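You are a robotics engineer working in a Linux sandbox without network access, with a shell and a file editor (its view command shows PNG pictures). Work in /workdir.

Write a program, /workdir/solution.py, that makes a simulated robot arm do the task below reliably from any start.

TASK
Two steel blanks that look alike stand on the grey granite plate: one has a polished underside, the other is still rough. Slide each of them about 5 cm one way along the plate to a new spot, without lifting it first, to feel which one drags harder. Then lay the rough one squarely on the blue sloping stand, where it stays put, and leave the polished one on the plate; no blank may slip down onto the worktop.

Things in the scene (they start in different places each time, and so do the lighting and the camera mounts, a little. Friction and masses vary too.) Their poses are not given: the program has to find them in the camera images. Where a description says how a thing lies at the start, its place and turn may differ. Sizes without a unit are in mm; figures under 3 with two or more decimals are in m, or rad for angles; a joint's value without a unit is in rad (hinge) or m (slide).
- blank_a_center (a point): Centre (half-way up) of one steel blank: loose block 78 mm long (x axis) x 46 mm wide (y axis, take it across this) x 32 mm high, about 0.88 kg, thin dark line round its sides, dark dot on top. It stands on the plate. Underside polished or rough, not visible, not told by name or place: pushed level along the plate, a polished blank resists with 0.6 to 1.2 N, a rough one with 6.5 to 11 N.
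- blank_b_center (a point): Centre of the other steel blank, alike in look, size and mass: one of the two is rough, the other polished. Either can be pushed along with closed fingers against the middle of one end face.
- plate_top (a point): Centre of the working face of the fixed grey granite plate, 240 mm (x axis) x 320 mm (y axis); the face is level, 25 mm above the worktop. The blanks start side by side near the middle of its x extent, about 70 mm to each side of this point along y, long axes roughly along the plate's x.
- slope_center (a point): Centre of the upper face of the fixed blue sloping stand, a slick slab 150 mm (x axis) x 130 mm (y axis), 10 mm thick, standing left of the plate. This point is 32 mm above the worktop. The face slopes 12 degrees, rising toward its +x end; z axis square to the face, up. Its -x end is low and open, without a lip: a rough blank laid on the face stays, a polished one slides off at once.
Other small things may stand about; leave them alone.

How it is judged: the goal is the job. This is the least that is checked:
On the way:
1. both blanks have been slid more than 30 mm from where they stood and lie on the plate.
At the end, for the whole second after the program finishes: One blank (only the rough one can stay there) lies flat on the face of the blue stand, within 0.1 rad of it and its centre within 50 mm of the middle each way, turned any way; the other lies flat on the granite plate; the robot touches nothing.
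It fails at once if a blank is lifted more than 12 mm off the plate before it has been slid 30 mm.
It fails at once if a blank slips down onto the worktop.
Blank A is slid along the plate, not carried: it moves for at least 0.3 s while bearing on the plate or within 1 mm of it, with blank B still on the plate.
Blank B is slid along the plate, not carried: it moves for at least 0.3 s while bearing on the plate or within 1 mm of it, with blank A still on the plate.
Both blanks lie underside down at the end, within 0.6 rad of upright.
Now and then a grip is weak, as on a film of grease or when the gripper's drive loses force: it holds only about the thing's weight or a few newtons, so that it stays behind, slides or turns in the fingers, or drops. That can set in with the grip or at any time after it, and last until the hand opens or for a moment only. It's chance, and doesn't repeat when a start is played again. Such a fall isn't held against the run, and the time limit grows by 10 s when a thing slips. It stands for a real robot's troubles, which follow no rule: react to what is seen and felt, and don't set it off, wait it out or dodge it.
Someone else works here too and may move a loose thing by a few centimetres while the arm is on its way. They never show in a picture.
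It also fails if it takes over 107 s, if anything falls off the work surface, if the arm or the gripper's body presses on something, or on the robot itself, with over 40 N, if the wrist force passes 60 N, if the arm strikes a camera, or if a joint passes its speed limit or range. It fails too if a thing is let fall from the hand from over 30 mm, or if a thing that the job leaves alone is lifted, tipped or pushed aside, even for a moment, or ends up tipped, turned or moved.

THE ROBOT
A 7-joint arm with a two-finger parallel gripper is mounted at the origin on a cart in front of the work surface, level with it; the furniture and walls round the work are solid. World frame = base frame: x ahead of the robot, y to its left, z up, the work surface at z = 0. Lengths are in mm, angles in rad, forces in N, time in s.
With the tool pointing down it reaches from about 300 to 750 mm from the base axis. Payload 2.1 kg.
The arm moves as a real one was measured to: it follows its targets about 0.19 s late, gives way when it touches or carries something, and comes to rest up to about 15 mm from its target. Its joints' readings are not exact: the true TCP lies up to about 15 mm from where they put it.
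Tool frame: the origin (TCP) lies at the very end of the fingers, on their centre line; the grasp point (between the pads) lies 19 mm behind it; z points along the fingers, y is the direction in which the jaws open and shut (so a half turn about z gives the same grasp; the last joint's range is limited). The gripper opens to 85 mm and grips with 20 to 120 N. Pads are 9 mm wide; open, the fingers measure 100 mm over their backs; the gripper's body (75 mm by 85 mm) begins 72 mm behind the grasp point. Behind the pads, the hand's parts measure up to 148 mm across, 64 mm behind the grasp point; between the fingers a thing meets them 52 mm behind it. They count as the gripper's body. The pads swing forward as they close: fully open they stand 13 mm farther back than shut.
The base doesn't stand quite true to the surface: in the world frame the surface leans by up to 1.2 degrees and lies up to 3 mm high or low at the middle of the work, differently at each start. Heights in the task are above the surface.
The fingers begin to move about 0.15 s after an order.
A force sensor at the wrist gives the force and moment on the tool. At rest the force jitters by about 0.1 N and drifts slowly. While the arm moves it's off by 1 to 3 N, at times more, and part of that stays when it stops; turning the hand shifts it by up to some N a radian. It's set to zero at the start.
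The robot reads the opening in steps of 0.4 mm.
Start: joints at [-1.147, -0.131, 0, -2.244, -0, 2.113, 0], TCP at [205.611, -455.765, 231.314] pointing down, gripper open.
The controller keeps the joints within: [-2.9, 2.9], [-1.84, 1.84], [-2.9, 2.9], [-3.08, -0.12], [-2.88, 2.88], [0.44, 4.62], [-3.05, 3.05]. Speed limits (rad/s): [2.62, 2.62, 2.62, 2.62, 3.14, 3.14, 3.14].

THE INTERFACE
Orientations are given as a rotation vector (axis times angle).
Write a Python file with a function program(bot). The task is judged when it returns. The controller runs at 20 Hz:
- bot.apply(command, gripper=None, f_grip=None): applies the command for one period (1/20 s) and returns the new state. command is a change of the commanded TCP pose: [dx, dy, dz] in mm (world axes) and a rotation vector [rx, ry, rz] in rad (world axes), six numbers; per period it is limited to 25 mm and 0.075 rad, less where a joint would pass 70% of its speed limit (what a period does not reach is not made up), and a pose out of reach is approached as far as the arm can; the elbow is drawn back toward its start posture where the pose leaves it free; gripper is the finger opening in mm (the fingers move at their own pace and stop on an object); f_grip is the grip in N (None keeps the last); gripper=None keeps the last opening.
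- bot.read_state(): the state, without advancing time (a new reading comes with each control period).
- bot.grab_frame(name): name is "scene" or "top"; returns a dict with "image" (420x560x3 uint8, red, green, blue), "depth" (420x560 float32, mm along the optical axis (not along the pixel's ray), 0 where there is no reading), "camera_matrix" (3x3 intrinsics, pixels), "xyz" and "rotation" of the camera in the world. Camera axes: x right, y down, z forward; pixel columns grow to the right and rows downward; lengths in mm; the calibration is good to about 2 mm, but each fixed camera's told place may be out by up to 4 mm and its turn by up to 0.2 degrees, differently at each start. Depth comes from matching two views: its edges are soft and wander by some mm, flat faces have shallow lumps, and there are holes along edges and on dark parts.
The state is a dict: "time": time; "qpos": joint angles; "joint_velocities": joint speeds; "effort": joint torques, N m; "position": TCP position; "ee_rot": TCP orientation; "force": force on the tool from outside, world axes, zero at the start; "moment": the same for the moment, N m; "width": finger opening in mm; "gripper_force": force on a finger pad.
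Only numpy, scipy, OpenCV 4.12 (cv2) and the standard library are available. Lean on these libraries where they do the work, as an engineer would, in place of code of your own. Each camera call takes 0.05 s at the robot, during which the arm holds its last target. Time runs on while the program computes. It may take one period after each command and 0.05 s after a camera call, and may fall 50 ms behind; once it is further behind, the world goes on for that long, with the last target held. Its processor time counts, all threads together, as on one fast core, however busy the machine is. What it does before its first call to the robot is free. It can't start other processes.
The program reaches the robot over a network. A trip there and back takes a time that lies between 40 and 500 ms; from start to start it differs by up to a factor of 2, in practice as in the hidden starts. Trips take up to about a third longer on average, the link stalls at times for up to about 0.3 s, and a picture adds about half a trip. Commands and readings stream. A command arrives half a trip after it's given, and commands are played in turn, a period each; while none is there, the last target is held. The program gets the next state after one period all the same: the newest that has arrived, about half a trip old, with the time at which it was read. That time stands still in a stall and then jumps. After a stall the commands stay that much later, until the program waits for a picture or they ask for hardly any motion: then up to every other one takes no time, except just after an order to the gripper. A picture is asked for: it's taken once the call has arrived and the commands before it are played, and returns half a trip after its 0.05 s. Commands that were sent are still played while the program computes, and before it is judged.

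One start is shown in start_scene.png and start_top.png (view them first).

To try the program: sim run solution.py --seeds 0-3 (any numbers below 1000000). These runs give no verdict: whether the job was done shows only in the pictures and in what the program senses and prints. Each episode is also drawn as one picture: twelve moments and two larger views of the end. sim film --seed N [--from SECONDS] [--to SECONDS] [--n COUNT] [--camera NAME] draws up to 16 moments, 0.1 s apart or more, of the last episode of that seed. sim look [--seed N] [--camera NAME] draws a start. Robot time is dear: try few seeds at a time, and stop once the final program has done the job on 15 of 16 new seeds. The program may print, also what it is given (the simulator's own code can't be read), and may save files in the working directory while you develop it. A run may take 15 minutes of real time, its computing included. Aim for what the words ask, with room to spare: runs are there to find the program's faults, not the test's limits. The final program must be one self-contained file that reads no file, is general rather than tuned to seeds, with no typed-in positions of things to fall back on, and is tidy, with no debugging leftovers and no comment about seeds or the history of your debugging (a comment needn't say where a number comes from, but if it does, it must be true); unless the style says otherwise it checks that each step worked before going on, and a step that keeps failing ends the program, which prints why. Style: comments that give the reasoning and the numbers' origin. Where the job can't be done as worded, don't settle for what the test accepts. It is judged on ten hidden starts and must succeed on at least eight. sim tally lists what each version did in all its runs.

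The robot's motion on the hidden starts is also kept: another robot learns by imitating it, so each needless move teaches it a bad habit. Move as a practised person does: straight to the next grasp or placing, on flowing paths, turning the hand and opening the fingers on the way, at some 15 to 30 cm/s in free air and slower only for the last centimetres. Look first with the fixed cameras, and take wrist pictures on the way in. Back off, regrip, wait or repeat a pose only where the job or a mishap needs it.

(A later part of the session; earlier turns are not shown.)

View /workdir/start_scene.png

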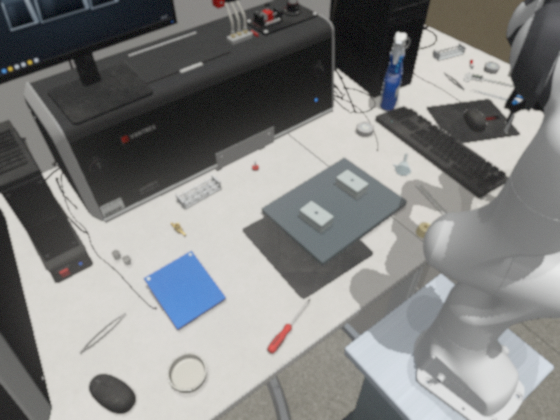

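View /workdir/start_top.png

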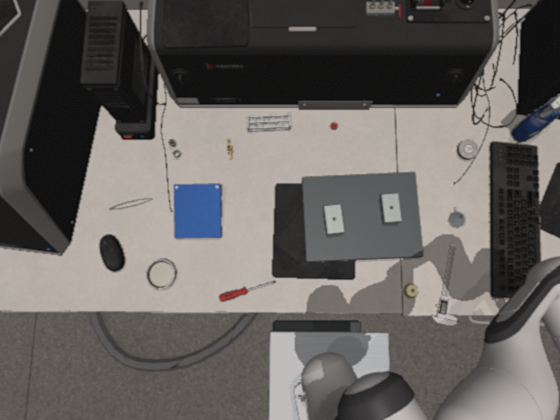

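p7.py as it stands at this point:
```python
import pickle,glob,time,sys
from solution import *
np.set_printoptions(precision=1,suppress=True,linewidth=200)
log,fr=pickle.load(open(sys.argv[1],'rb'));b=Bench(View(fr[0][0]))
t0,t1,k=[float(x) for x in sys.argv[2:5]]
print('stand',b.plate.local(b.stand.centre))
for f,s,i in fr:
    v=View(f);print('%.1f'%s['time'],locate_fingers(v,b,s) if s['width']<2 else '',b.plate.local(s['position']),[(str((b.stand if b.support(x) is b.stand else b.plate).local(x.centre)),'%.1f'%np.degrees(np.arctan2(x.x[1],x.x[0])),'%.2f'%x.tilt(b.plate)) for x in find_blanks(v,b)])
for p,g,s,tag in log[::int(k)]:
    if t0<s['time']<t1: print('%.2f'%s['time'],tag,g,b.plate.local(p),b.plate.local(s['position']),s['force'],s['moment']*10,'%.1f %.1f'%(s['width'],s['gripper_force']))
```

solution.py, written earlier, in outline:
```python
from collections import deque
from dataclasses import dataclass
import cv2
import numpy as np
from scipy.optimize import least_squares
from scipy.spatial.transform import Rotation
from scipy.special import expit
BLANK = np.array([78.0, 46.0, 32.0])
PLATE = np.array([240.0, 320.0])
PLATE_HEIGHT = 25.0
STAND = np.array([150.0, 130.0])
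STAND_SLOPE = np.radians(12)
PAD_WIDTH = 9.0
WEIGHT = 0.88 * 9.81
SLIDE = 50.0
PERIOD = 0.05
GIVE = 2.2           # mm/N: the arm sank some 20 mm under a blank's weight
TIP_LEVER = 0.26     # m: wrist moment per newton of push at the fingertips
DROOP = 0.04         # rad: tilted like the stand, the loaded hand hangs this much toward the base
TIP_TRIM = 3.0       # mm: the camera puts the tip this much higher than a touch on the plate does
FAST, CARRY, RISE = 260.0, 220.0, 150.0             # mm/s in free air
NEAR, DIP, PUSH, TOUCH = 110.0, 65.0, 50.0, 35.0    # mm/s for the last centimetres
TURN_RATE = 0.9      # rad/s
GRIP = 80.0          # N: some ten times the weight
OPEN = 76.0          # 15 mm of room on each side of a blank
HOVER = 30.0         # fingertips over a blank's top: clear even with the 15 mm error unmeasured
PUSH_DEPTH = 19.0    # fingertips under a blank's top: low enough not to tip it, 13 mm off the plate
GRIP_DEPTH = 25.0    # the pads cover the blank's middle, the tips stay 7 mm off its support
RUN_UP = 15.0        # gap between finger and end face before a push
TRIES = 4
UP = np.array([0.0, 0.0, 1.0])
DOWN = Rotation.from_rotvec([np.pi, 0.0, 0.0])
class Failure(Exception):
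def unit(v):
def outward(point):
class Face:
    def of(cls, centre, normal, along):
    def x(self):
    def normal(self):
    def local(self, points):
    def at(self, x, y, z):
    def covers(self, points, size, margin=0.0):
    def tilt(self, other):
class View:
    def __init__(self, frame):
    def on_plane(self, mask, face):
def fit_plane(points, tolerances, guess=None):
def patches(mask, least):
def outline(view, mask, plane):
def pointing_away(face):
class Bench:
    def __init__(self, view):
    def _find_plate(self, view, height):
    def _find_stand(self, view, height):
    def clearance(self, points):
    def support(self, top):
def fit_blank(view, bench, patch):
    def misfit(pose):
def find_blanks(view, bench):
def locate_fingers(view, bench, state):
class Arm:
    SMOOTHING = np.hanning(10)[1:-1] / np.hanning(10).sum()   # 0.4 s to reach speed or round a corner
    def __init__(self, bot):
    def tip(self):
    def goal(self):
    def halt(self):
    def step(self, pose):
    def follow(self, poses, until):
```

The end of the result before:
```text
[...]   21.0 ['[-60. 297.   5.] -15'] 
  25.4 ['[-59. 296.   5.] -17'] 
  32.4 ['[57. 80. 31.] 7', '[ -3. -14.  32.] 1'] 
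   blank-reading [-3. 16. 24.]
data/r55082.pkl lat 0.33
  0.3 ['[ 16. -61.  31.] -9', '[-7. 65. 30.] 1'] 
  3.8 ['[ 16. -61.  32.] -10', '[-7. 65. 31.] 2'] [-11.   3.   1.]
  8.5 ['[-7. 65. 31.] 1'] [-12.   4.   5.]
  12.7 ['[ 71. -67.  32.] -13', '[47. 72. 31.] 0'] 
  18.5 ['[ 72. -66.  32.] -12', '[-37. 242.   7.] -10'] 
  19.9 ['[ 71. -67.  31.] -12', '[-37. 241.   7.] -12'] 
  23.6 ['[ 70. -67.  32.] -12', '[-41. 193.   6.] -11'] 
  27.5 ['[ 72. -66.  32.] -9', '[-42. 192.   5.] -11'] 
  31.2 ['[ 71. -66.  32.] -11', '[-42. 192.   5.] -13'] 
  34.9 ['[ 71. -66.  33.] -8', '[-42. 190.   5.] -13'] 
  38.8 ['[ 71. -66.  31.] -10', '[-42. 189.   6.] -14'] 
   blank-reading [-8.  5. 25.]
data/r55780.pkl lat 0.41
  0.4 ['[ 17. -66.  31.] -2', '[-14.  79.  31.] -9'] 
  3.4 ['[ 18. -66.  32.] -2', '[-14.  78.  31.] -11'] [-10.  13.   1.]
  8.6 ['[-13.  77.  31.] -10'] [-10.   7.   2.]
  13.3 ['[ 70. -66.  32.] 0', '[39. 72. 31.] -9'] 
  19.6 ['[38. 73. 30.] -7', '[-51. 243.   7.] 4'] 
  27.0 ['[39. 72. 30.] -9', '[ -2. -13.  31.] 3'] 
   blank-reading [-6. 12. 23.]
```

```bash
cd /workdir; python3 p7.py data/r55082.pkl 15 28 3; python3 p7.py data/r54108.pkl 20.5 31 4
```

```bash
cd /workdir; sim film --seed 12 --from 16 --to 26 --n 12
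```

```text
stand [-92.5 330.5   5. ]
0.3  [-152.7 -566.4  203.6] [('[-6.6 65.  30.4]', '-6.7', '0.00'), ('[ 15.6 -60.8  31.1]', '-17.0', '0.00')]
3.8 [-10.9   2.7   1.1] [-52.7 -96.6  62.7] [('[-7.1 65.4 31.1]', '-6.0', '0.00'), ('[ 16.1 -61.3  32.2]', '-17.4', '0.00')]
8.5 [-11.6   4.    5.1] [-44.5  19.1  56.5] [('[-7.3 65.2 31.3]', '-6.5', '0.00')]
12.7  [56.1 64.9 61.2] [('[ 70.8 -67.2  32.2]', '-20.2', '0.00'), ('[47.4 71.7 31.1]', '-7.4', '0.00')]
18.5  [-73.5 318.2 136.6] [('[-36.7 241.9   6.6]', '-17.7', '0.00'), ('[ 72.1 -65.9  32.4]', '-19.2', '0.00')]
19.9  [-21.4 235.3  52.1] [('[-37.2 241.1   6.6]', '-19.2', '0.00'), ('[ 70.7 -67.2  31.1]', '-19.2', '0.00')]
23.6  [-18.1 242.8  50.3] [('[-41.3 192.7   5.7]', '-18.8', '0.00'), ('[ 70.  -66.6  31.9]', '-19.3', '0.00')]
27.5  [-22.4 198.7  53.5] [('[-42.3 192.5   5.3]', '-18.1', '0.00'), ('[ 72.3 -65.5  32. ]', '-16.3', '0.00')]
31.2  [-23.5 198.7  53.8] [('[-41.5 192.    5.5]', '-20.7', '0.00'), ('[ 71.1 -66.3  31.9]', '-18.8', '0.00')]
34.9  [-22.1 197.6  52.4] [('[-41.7 189.8   5.1]', '-20.9', '0.00'), ('[ 71.  -66.   33.1]', '-16.0', '0.00')]
38.8  [-21.7 193.5  54.3] [('[-42.4 189.2   5.6]', '-21.7', '0.00'), ('[ 71.3 -66.3  31.4]', '-17.3', '0.00')]
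15.04 carry 0.0 [57.7 68.2 44. ] [56.1 67.7  5.5] [-2.  -0.3  3.7] [-0.2  6.4 -0.7] 42.9 88.3
15.18 carry 0.0 [54.9 71.6 63.4] [56.2 67.7  5.6] [-2.4 -0.4  1.8] [-0.2  7.  -0.4] 42.9 88.2
15.32 carry 0.0 [44.1 91.8 70.5] [56.3 67.8  5.8] [-0.2 -0.  -8. ] [0.9 0.4 0. ] 42.9 87.3
15.49 carry 0.0 [ 29.2 120.8  71.1] [56.6 66.7 12.4] [-0.4  0.3 -9.7] [0.3 0.  0. ] 42.9 87.1
15.63 carry 0.0 [ 14.1 150.2  71.5] [57.8 67.5 29.5] [ 0.4 -1.3 -8. ] [-1.3 -0.8  0.1] 42.9 87.1
15.78 carry 0.0 [ -1.  179.5  71.9] [57.  80.2 48.4] [ 1.6 -1.9 -7.2] [-2.5 -3.6 -0. ] 42.9 87.1
15.93 carry 0.0 [-16.1 208.8  72.3] [ 41.9 108.   56.3] [ 0.6 -1.  -7.1] [-0.7 -0.2  0.2] 42.9 87.1
16.07 carry 55 [-31.2 238.2  72.7] [ 21.3 138.8  56. ] [-0.3  0.6 -7.8] [1.1 1.7 0. ] 42.9 87.1
16.20 carry 0.0 [-46.3 267.4  73. ] [  5.1 164.6  54.4] [ 0.2 -0.1 -8. ] [ 1.4  2.7 -0. ] 42.9 87.0
16.39 carry 0.0 [-59.8 293.6  71.1] [-15.9 199.2  55. ] [ 0.5  0.4 -8.3] [0.6 3.7 0. ] 42.9 87.0
16.51 carry 0.0 [-70.4 314.2  64.7] [-27.9 219.5  57.1] [ 0.3  0.1 -8.3] [1.1 4.1 0.1] 42.9 87.1
16.69 set_down 76.0 [-73.7 320.4  62.2] [-44.2 255.3  65.9] [ 0.8 -0.8  0.6] [1.  2.5 0.1] 51.6 0.0
16.84 set_down 76.0 [-73.7 320.4  62.2] [-58.6 282.1  73.5] [-0.5 -0.   0.8] [0.9 3.2 0.2] 29.2 0.0
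16.99 set_down 76.0 [-73.7 320.4  62.2] [-72.1 303.5  73.3] [-1.   0.2  0.2] [0.7 3.6 0.1] 6.7 0.0
17.12 lay_on_stand 76.0 [-73.8 320.4  63. ] [-79.7 315.5  68. ] [-0.9  0.7 -0.1] [1.4 4.1 0.2] 8.7 0.0
17.29 lay_on_stand 76.0 [-75.6 320.2  71.6] [-78.7 317.5  63.5] [-0.3 -0.1 -0.4] [0.7 3.4 0.1] 33.5 0.0
17.44 lay_on_stand 76.0 [-78.8 320.   88.1] [-75.4 316.   63.1] [-0.4 -0.3  0.4] [0.2 3.2 0. ] 55.9 0.0
17.59 lay_on_stand 76.0 [-80.4 319.8 107.1] [-74.4 316.1  63.5] [-0.  -0.2  0.1] [ 0.5  3.4 -0.1] 75.6 0.0
17.73 find 76.0 [-80.4 319.6 125. ] [-74.2 318.4  65.2] [-0.5 -0.7 -0.8] [ 0.3  3.5 -0. ] 76.0 0.0
17.88 find 76.0 [-80.3 319.6 131.3] [-74.3 322.6  73.5] [-0.8 -0.2 -0.4] [0.7 3.7 0.1] 76.0 0.0
18.53 hover_over 76.0 [-80.1 319.4 131.3] [-74.  318.2 135.7] [-0.6 -0.2  0.3] [0.5 0.3 0.2] 76.0 0.0
18.72 hover_over 76.0 [-75.1 312.2 124.1] [-75.1 317.6 132.1] [ 0.3 -0.   0.4] [ 0.5  0.5 -0.1] 76.0 0.0
18.86 hover_over 76.0 [-60.9 291.7 103.9] [-75.4 317.4 131.2] [-0.1  0.   0.3] [0.6 0.5 0.1] 76.0 0.0
19.02 hover_over 76.0 [-44.3 267.9  80.2] [-75.4 317.5 131.1] [-0.2 -0.   0.5] [0.8 0.5 0. ] 76.0 0.0
19.17 find 76.0 [-30.1 247.4  59.9] [-72.9 314.  128.5] [-1.   1.4  0.6] [1.5 0.8 0. ] 76.0 0.0
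19.31 find 76.0 [-25.1 240.2  52.8] [-62.8 298.5 116.1] [-0.2  0.9  1. ] [1.3 0.6 0.1] 76.0 0.0
19.98 descend 76.0 [-24.9 240.   52.5] [-21.3 235.4  52.1] [-0.3 -0.   0.3] [ 0.8 -0.2  0.1] 76.0 0.0
20.12 descend 76.0 [-25.  239.9  47.6] [-21.2 235.5  52.2] [-0.6  0.1  0.3] [ 0.9 -0.   0.1] 76.0 0.0
20.28 descend 76.0 [-25.3 239.7  33.9] [-21.2 235.6  52.2] [-0.2  0.2  0.3] [0.8 0.  0.1] 76.0 0.0
20.41 descend 76.0 [-25.6 239.4  18.7] [-21.2 235.6  52.2] [-0.4  0.2  0.4] [0.8 0.  0.1] 76.0 0.0
20.56 descend 76.0 [-25.7 239.3   6.9] [-21.  235.8  52.1] [-0.1  0.3  0.6] [ 0.7 -0.1  0.1] 76.0 0.0
20.73 descend 76.0 [-25.7 239.2  -3.3] [-21.1 236.2  45.8] [ 0.3 -0.7  1.2] [ 0.9  0.1 -0.1] 76.0 0.0
20.88 pick 76.0 [-25.7 239.2 -13.3] [-22.4 235.7  30.4] [-0.7 -0.1 -0.2] [0.7 0.1 0.1] 76.0 0.0
21.02 pick 76.0 [-25.6 239.2 -20.3] [-23.5 235.3  15.6] [-0.3  0.4  0.1] [0.9 0.1 0.1] 76.0 0.0
21.18 pick 76.0 [-25.6 239.2 -21.8] [-22.7 237.1  12.1] [-1.6 -0.5  6.5] [2.9 2.1 0.3] 76.0 3.3
21.33 pick 0.0 [-25.6 239.2 -21.8] [-22.4 237.6  11.7] [-6.4 -3.6 17.7] [-3.5 14.8  1.5] 76.0 9.1
21.43 pick 0.0 [-25.6 239.2 -21.8] [-22.4 237.6  11.5] [-7.7 -4.7 21.7] [-5.8 18.3  1.9] 76.0 11.2
21.62 pick 0.0 [-25.6 239.2 -21.8] [-22.4 237.7  11.4] [-8.3 -5.  22.7] [-6.2 19.6  2.1] 76.0 11.9
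21.78 pick 0.0 [-25.6 239.2 -21.8] [-21.5 242.4  14.1] [-6.7  1.9 21.6] [14.4 13.9  2.6] 65.0 10.7
21.93 pick 0.0 [-25.6 239.2 -21.8] [-19.6 252.6  17.9] [-2.4  5.5 18.6] [20.5  4.4  1.6] 44.1 9.0
22.07 pick 76.0 [-25.6 239.2 -21.8] [-18.7 258.9  19.4] [-2.6  4.5 19. ] [16.9  4.2  1.3] 22.5 9.4
22.23 pick 76.0 [-25.6 239.2 -21.8] [-21.7 251.1   7.5] [2.  4.6 7.7] [10.3 -3.1 -0.1] 0.4 0.7
22.38 pick 76.0 [-25.6 239.2 -21.8] [-21.4 251.3   7.4] [-6.   0.7 18.3] [ 2.8 16.3  0.3] 0.0 9.0
22.52 hover_over 76.0 [-25.6 239.2 -20. ] [-21.4 251.4   7.4] [-1.3  7.  13.3] [24.6  3.6  0.3] 2.4 7.3
22.68 hover_over 76.0 [-25.6 239.2  -1.7] [-19.9 253.4   7.5] [-4.6 -4.1 18.9] [-13.5  12.4   0.3] 25.6 17.1
22.82 find 76.0 [-25.5 239.2  31.3] [-17.7 243.5   5.1] [-3.6 -7.6 18.7] [-23.1  11.4  -0. ] 46.9 18.1
22.98 find 76.0 [-25.5 239.2  49.6] [-18.4 232.4   0. ] [-1.1 -9.9  8. ] [-26.8   4.6  -0.1] 69.7 7.7
23.12 find 76.0 [-25.5 239.2  51.3] [-19.  228.8  -2. ] [ 0.5 -6.  -0.1] [-15.3  -3.1  -0.8] 76.0 2.9
23.76 descend 76.0 [-25.6 237.4  49.9] [-18.3 242.9  51.6] [ 0.   0.1 -0.1] [ 0.5  0.7 -0. ] 76.0 0.0
23.93 descend 76.0 [-26.5 228.1  42.8] [-18.5 242.7  51.5] [ 0.2  0.2 -0.1] [0.3 0.6 0. ] 76.0 0.0
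24.06 descend 76.0 [-27.6 215.1  32.8] [-18.5 242.7  51.5] [ 0.1  0.1 -0.3] [0.3 0.5 0.1] 76.0 0.0
24.19 descend 76.0 [-28.8 202.   22.8] [-19.2 242.   50.7] [-0.1  0.2  0.5] [0.6 0.  0.1] 76.0 0.0
24.36 descend 76.0 [-29.6 192.8  12.7] [-23.2 236.1  45.8] [0.1 0.3 0.6] [0.8 0.2 0. ] 76.0 0.0
24.53 descend 76.0 [-29.8 190.9   2.6] [-26.2 223.6  36.8] [-0.3  0.8  0.5] [0.9 0.  0.1] 76.0 0.0
24.68 descend 76.0 [-29.7 190.8  -7.5] [-26.7 209.8  26.6] [-0.2 -0.6  0.7] [ 0.9 -0.3  0.1] 76.0 0.0
24.83 pick 76.0 [-29.7 190.8 -17.1] [-27.9 197.2  17. ] [-0.6  0.2 -0. ] [0.2 0.  0.1] 76.0 0.0
24.98 pick 76.0 [-29.7 190.8 -22.2] [-29.5 191.4   8.9] [-0.5 -0.3 -0.4] [0.4 0.  0.1] 76.0 0.0
25.12 pick 76.0 [-29.7 190.8 -22.6] [-30.4 190.7   1.4] [-0.5 -0.1  0.2] [ 0.5 -0.1  0.1] 76.0 0.0
25.27 pick 0.0 [-29.7 190.8 -22.6] [-30.7 190.6  -8.3] [-0.3  0.1 -0.1] [ 0.8 -0.1  0. ] 76.0 0.0
25.41 pick 0.0 [-29.7 190.8 -22.6] [-30.2 190.8 -10. ] [-1.9 -0.8  8.8] [-5.3  5.8 -0.5] 76.0 4.4
25.57 pick 0.0 [-29.7 190.8 -22.6] [-30.2 190.9 -10. ] [-2.  -0.7  9. ] [-5.3  5.9 -0.4] 76.0 4.6
25.73 pick 0.0 [-29.7 190.8 -22.6] [-26.6 192.   -4.9] [-1.  -2.  12.1] [-9.1  3.4  0.2] 57.5 6.0
25.88 pick 0.0 [-29.7 190.8 -22.6] [-25.2 193.1  -3.1] [-1.9 -0.5 16.6] [-0.5  3.5  0.1] 41.4 85.9
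26.02 pick 76.0 [-29.7 190.8 -22.6] [-25.1 193.2  -3.1] [-2.6 -1.8 13.7] [-6.7  7.1  0. ] 41.4 85.4
26.18 pick 76.0 [-29.7 190.8 -22.6] [-25.1 193.2  -3.1] [-2.7 -1.7 13.8] [-6.5  7.2  0. ] 41.4 85.4
26.32 hover_over 76.0 [-29.7 190.8 -22.3] [-25.1 193.1  -3.3] [-1.8 -1.5 12.6] [-3.4  4.5  0.3] 41.4 86.0
26.48 hover_over 76.0 [-29.7 190.8 -11.1] [-25.4 196.5  -8.2] [1.5 6.9 2.6] [20.8 -4.7  0.1] 59.9 3.6
26.62 find 76.0 [-29.6 190.8  20.5] [-27.  205.  -12.7] [0.7 5.6 2.2] [14.6 -2.7  0.2] 76.0 2.4
26.77 find 76.0 [-29.5 190.8  46.6] [-27.7 205.1 -14.2] [-0.2  6.9  2.1] [19.2 -0.1 -0.4] 76.0 3.4
26.93 find 76.0 [-29.5 190.8  51.9] [-27.2 205.5 -13.5] [ 0.1  4.  -1.2] [12.9 -0.8 -0.1] 76.0 2.1
27.59 descend 76.0 [-29.6 190.8  51.1] [-23.1 198.1  53.1] [-0.6  0.1  0.1] [0.6 0.2 0.1] 76.0 0.0
27.73 descend 76.0 [-29.8 190.8  43. ] [-24.7 196.7  51.6] [-0.6 -0.2 -0.1] [0.4 0.3 0.1] 76.0 0.0
27.88 descend 76.0 [-30.3 190.7  27.6] [-25.1 196.4  51.3] [-0.4  0.   0.1] [0.5 0.2 0.1] 76.0 0.0
stand [-108.9  463.     6.3]
0.4  [-275.2 -399.4  201.3] [('[ -3.2 -59.6  32.1]', '-0.3', '0.00'), ('[-1.7 63.1 30.2]', '-12.0', '0.00')]
3.5 [-7.8 17.3  4.8] [ -58.3 -109.3   63.7] [('[-0.1 64.2 31.4]', '-11.7', '0.00'), ('[ -1.4 -59.7  31.5]', '-0.3', '0.00')]
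8.3 [-8.7 13.9  6.1] [-45.6   3.9  54.9] [('[-2.5 62.7 30.8]', '-12.3', '0.00')]
12.7  [58.9 43.3 58.6] [('[ 48.2 -53.6  32.9]', '-4.1', '0.00'), ('[48.6 63.1 30.4]', '-13.1', '0.00')]
19.3  [-96.6 443.2 134.1] [('[-65.8 358.    5.7]', '-34.8', '0.00'), ('[ 48.2 -53.8  33.2]', '-3.7', '0.00')]
20.9  [-52.7 338.   42.8] [('[-65.7 359.3   7. ]', '-32.2', '0.00'), ('[ 48.3 -53.4  32.1]', '-3.4', '0.00')]
24.6  [-47.4 346.8  43.4] [('[-66.  358.3   5.7]', '-35.4', '0.00'), ('[ 48.  -53.1  31.9]', '-0.7', '0.00')]
28.3  [-47.1 345.6  43.8] [('[-66.1 355.8   6.9]', '-33.6', '0.00'), ('[ 50.5 -53.1  32.4]', '-1.8', '0.00')]
35.6  [-96.4 454.1  96.6] [('[ -4.3 -15.5  31.4]', '-15.0', '0.21'), ('[ 48.9 -53.6  32.3]', '-2.2', '0.00')]
21.01 descend 76.0 [-55.6 343.9  41. ] [-52.8 338.4  42.8] [-0.1 -0.5 -0.3] [ 0.7 -0.5  0.2] 76.0 0.0
21.23 descend 76.0 [-55.3 344.6  23.1] [-52.8 338.5  42.8] [-0.1 -0.7 -0.1] [ 0.7 -0.4  0.1] 76.0 0.0
21.44 descend 76.0 [-55.1 345.    5.5] [-52.8 338.5  42.8] [-0.1 -0.5 -0.3] [ 0.6 -0.4  0.2] 76.0 0.0
21.62 descend 76.0 [-55.1 345.   -8. ] [-52.6 339.3  42.3] [-0.3 -0.3  0.4] [ 0.4 -0.5  0.1] 76.0 0.0
21.84 pick 76.0 [-55. 345. -20.] [-53.9 341.5  28. ] [ 0.4 -0.4 -0.1] [ 0.6 -0.2  0.1] 76.0 0.0
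22.03 pick 76.0 [-55.  345.  -23.1] [-55.  341.9   8.4] [-0.3 -1.5  0.4] [-3.1  0.6  0.1] 76.0 0.8
22.22 pick 0.0 [-55.  345.  -23.1] [-55.7 340.8  -5.2] [-0.6 -2.   0.4] [-3.7  0.8  0.2] 76.0 0.9
22.42 pick 0.0 [-55.  345.  -23.1] [-55.6 340.1 -12.1] [-3.1 -3.1  4.7] [-4.4  7.2  1. ] 76.0 2.7
22.64 pick 0.0 [-55.  345.  -23.1] [-55.2 340.2 -12.1] [-0.7 -2.   3.9] [-1.4  1.5  0.3] 72.5 1.8
22.82 pick 0.0 [-55.  345.  -23.1] [-49.3 351.4  -8.1] [ 0.  -1.2 14.9] [-8.1  1.3 -0.7] 45.3 13.1
23.00 pick 76.0 [-55.  345.  -23.1] [-49.2 351.   -7.2] [-0.3  1.4  8.4] [ 6.3 -0.   0.2] 41.8 85.1
23.19 pick 76.0 [-55.  345.  -23.1] [-49.2 351.   -7.2] [-0.2  1.3  8.5] [ 6.4 -0.   0.3] 41.8 85.1
23.44 hover_over 76.0 [-55.1 345.  -17.5] [-49.3 351.   -7.2] [ 1.8  2.2 -2.5] [ 6.2 -5.6 -0.2] 42.2 71.6
23.62 find 76.0 [-55.3 345.   20.9] [-53.7 341.6 -12.8] [-8.5 -8.7 10.7] [-17.2  20.3   2.6] 69.0 7.6
23.82 find 76.0 [-55.4 345.1  42.1] [-55.6 337.2 -15.3] [-1.2 -3.7  3.6] [-7.   2.1  0.2] 76.0 3.6
24.68 descend 76.0 [-55.4 345.   41.6] [-47.8 346.6  43.2] [-0.3 -0.4 -0. ] [0.2 0.  0.2] 76.0 0.0
24.83 descend 76.0 [-55.5 344.6  27.4] [-47.9 346.6  43.1] [-0.2 -0.3  0.2] [ 0.3 -0.   0.1] 76.0 0.0
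25.08 descend 76.0 [-55.5 344.1   7.9] [-47.9 346.6  43.1] [-0.2 -0.3  0.2] [ 0.2 -0.   0.1] 76.0 0.0
25.26 descend 76.0 [-55.4 344.1  -6. ] [-48.8 345.9  41.8] [ 0.1 -0.9  0.3] [ 0.4 -0.3  0.2] 76.0 0.0
25.48 pick 76.0 [-55.4 344.1 -18.9] [-53.8 342.5  30. ] [-0.2 -0.7  1.2] [ 0.2 -0.1  0.1] 76.0 0.0
25.66 pick 76.0 [-55.4 344.1 -24.4] [-54.9 341.4  14.9] [-0.3 -0.1 -0.4] [ 0.4 -0.4  0. ] 76.0 0.0
25.88 pick 0.0 [-55.4 344.1 -24.5] [-55.  340.9  -2.9] [ 0.2 -0.5 -0.1] [ 0.1 -0.3  0.2] 76.0 0.1
26.08 pick 0.0 [-55.4 344.1 -24.5] [-55.3 340.3 -12.3] [-3.3 -3.8  5.8] [-7.5  7.5  0.9] 76.0 3.3
26.27 pick 0.0 [-55.4 344.1 -24.5] [-55.2 340.2 -12.4] [-3.  -2.9  6.9] [-3.2  6.3  1. ] 76.0 4.0
26.46 pick 0.0 [-55.4 344.1 -24.5] [-52.5 343.9 -11.6] [1.1 3.6 5.5] [15.  -5.4  0.1] 60.3 3.2
26.68 pick 76.0 [-55.4 344.1 -24.5] [-49.1 350.2  -8.6] [-0.6  0.6  8.7] [4.7 0.5 0. ] 41.8 85.3
26.87 pick 76.0 [-55.4 344.1 -24.5] [-49.1 350.2  -8.6] [-0.7  0.9  8.6] [5.  0.9 0.2] 41.8 85.3
27.07 hover_over 76.0 [-55.4 344.1 -22.5] [-49.1 350.2  -8.6] [-0.7  0.9  8.6] [5.2 0.9 0.2] 41.8 85.3
27.28 find 76.0 [-55.6 344.1   8.9] [-51.8 344.  -13.7] [-1.6 -3.8  2.9] [-7.7  4.8  0.6] 60.3 2.2
27.46 find 76.0 [-55.8 344.1  40.3] [-54.9 336.  -18.9] [-1.5 -3.1  3.4] [-5.6  1.9  0.3] 76.0 4.6
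28.37 descend 76.0 [-55.8 344.1  42.1] [-47.4 345.4  43.6] [-0.1 -0.2 -0.3] [ 0.3 -0.2  0.1] 76.0 0.0
28.52 descend 76.0 [-55.7 343.3  32.9] [-47.9 345.   43. ] [ 0.1 -0.2 -0. ] [ 0.2 -0.   0. ] 76.0 0.0
28.76 descend 76.0 [-55.6 341.8  13. ] [-48. 345.  43.] [-0.1 -0.3 -0. ] [ 0.2 -0.1  0.1] 76.0 0.0
28.95 descend 76.0 [-55.6 341.5  -1.4] [-48.4 344.7  42.5] [-0.2 -0.1  0.1] [ 0.2 -0.3 -0.1] 76.0 0.0
29.17 pick 76.0 [-55.5 341.5 -14.8] [-53.3 341.5  33.1] [ 0.2 -0.6 -0. ] [ 0.3 -0.1  0.2] 76.0 0.0
29.34 pick 76.0 [-55.5 341.5 -22.8] [-55.5 339.9  17.3] [-0.7  0.  -0.3] [ 0.3 -0.5  0.1] 76.0 0.0
29.57 pick 0.0 [-55.5 341.5 -23.3] [-55.8 339.4  -1.2] [-0.1 -0.5 -0.1] [ 0.4 -0.5  0.1] 76.0 0.0
29.76 pick 0.0 [-55.5 341.5 -23.3] [-55.9 339.2 -13.4] [-2.3 -2.8  5.5] [-1.9  2.4  0.5] 76.0 3.5
29.96 pick 0.0 [-55.5 341.5 -23.3] [-55.7 338.8 -13.6] [-2.4 -2.6  5.4] [-3.4  4.3  0.8] 76.0 3.0
30.12 pick 0.0 [-55.5 341.5 -23.3] [-54.2 340.6 -13.2] [2.3 2.8 3.1] [ 9.8 -4.6  0.2] 66.2 1.3
30.34 carry 0.0 [-55.5 341.6 -23.1] [-49.5 349.4  -9.2] [-0.8  1.9  6.5] [8.9 1.9 0.2] 41.8 85.3
30.55 carry 0.0 [-55.  342.6 -10.7] [-49.5 349.4  -9.2] [-0.7  1.7  7.7] [7.5 1.5 0.2] 41.8 85.4
30.76 carry 0.0 [-53.8 345.   18.9] [-49.5 349.4  -9.2] [-0.6  1.7  7.9] [7.3 1.4 0.2] 41.8 85.4
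30.93 carry 0.0 [-52.6 347.5  49.6] [-49.5 349.4  -9.2] [-0.7  1.7  7.8] [7.2 1.4 0.2] 41.8 85.4
```

```text
picture: /workdir/pics/part_1_12.png
```

View /workdir/pics/part_1_12.png

```bash
cd /workdir; cat > p10.py <<'E'
import pickle,sys
from solution import *
ims=[]
def proj(f,p):
    q=(np.array(p)-f['xyz'])@Rotation.from_rotvec(f['rotation']).as_matrix();q=q@f['camera_matrix'].T;return q[...,:2]/q[...,2:]
for fn,ks in (('data/r55082.pkl',(4,5,6)),('data/r54108.pkl',(4,5,6))):
  log,fr=pickle.load(open(fn,'rb'));b=Bench(View(fr[0][0]));row=[]
  for k in ks:
    f,s,i=fr[k];t=max(find_blanks(View(f),b),key=lambda x:x.centre[1]);u,w=proj(f,t.centre);a,c=int(u)-50,int(w)-50
    im=cv2.resize(f['image'][c:c+100,a:a+100,::-1],None,fx=5,fy=5,interpolation=cv2.INTER_CUBIC)
    for p in [t.at(x,y,0) for x in (-39,39) for y in (-23,23)]+[s['position']]:
        q=(proj(f,p)-[a,c]+.5)*5;cv2.circle(im,(int(q[0]),int(q[1])),3,(0,0,255),-1)
    row.append(im)
  ims.append(np.hstack(row))
cv2.imwrite('t.png',np.vstack(ims))
E
python3 p10.py
```

View /workdir/t.png

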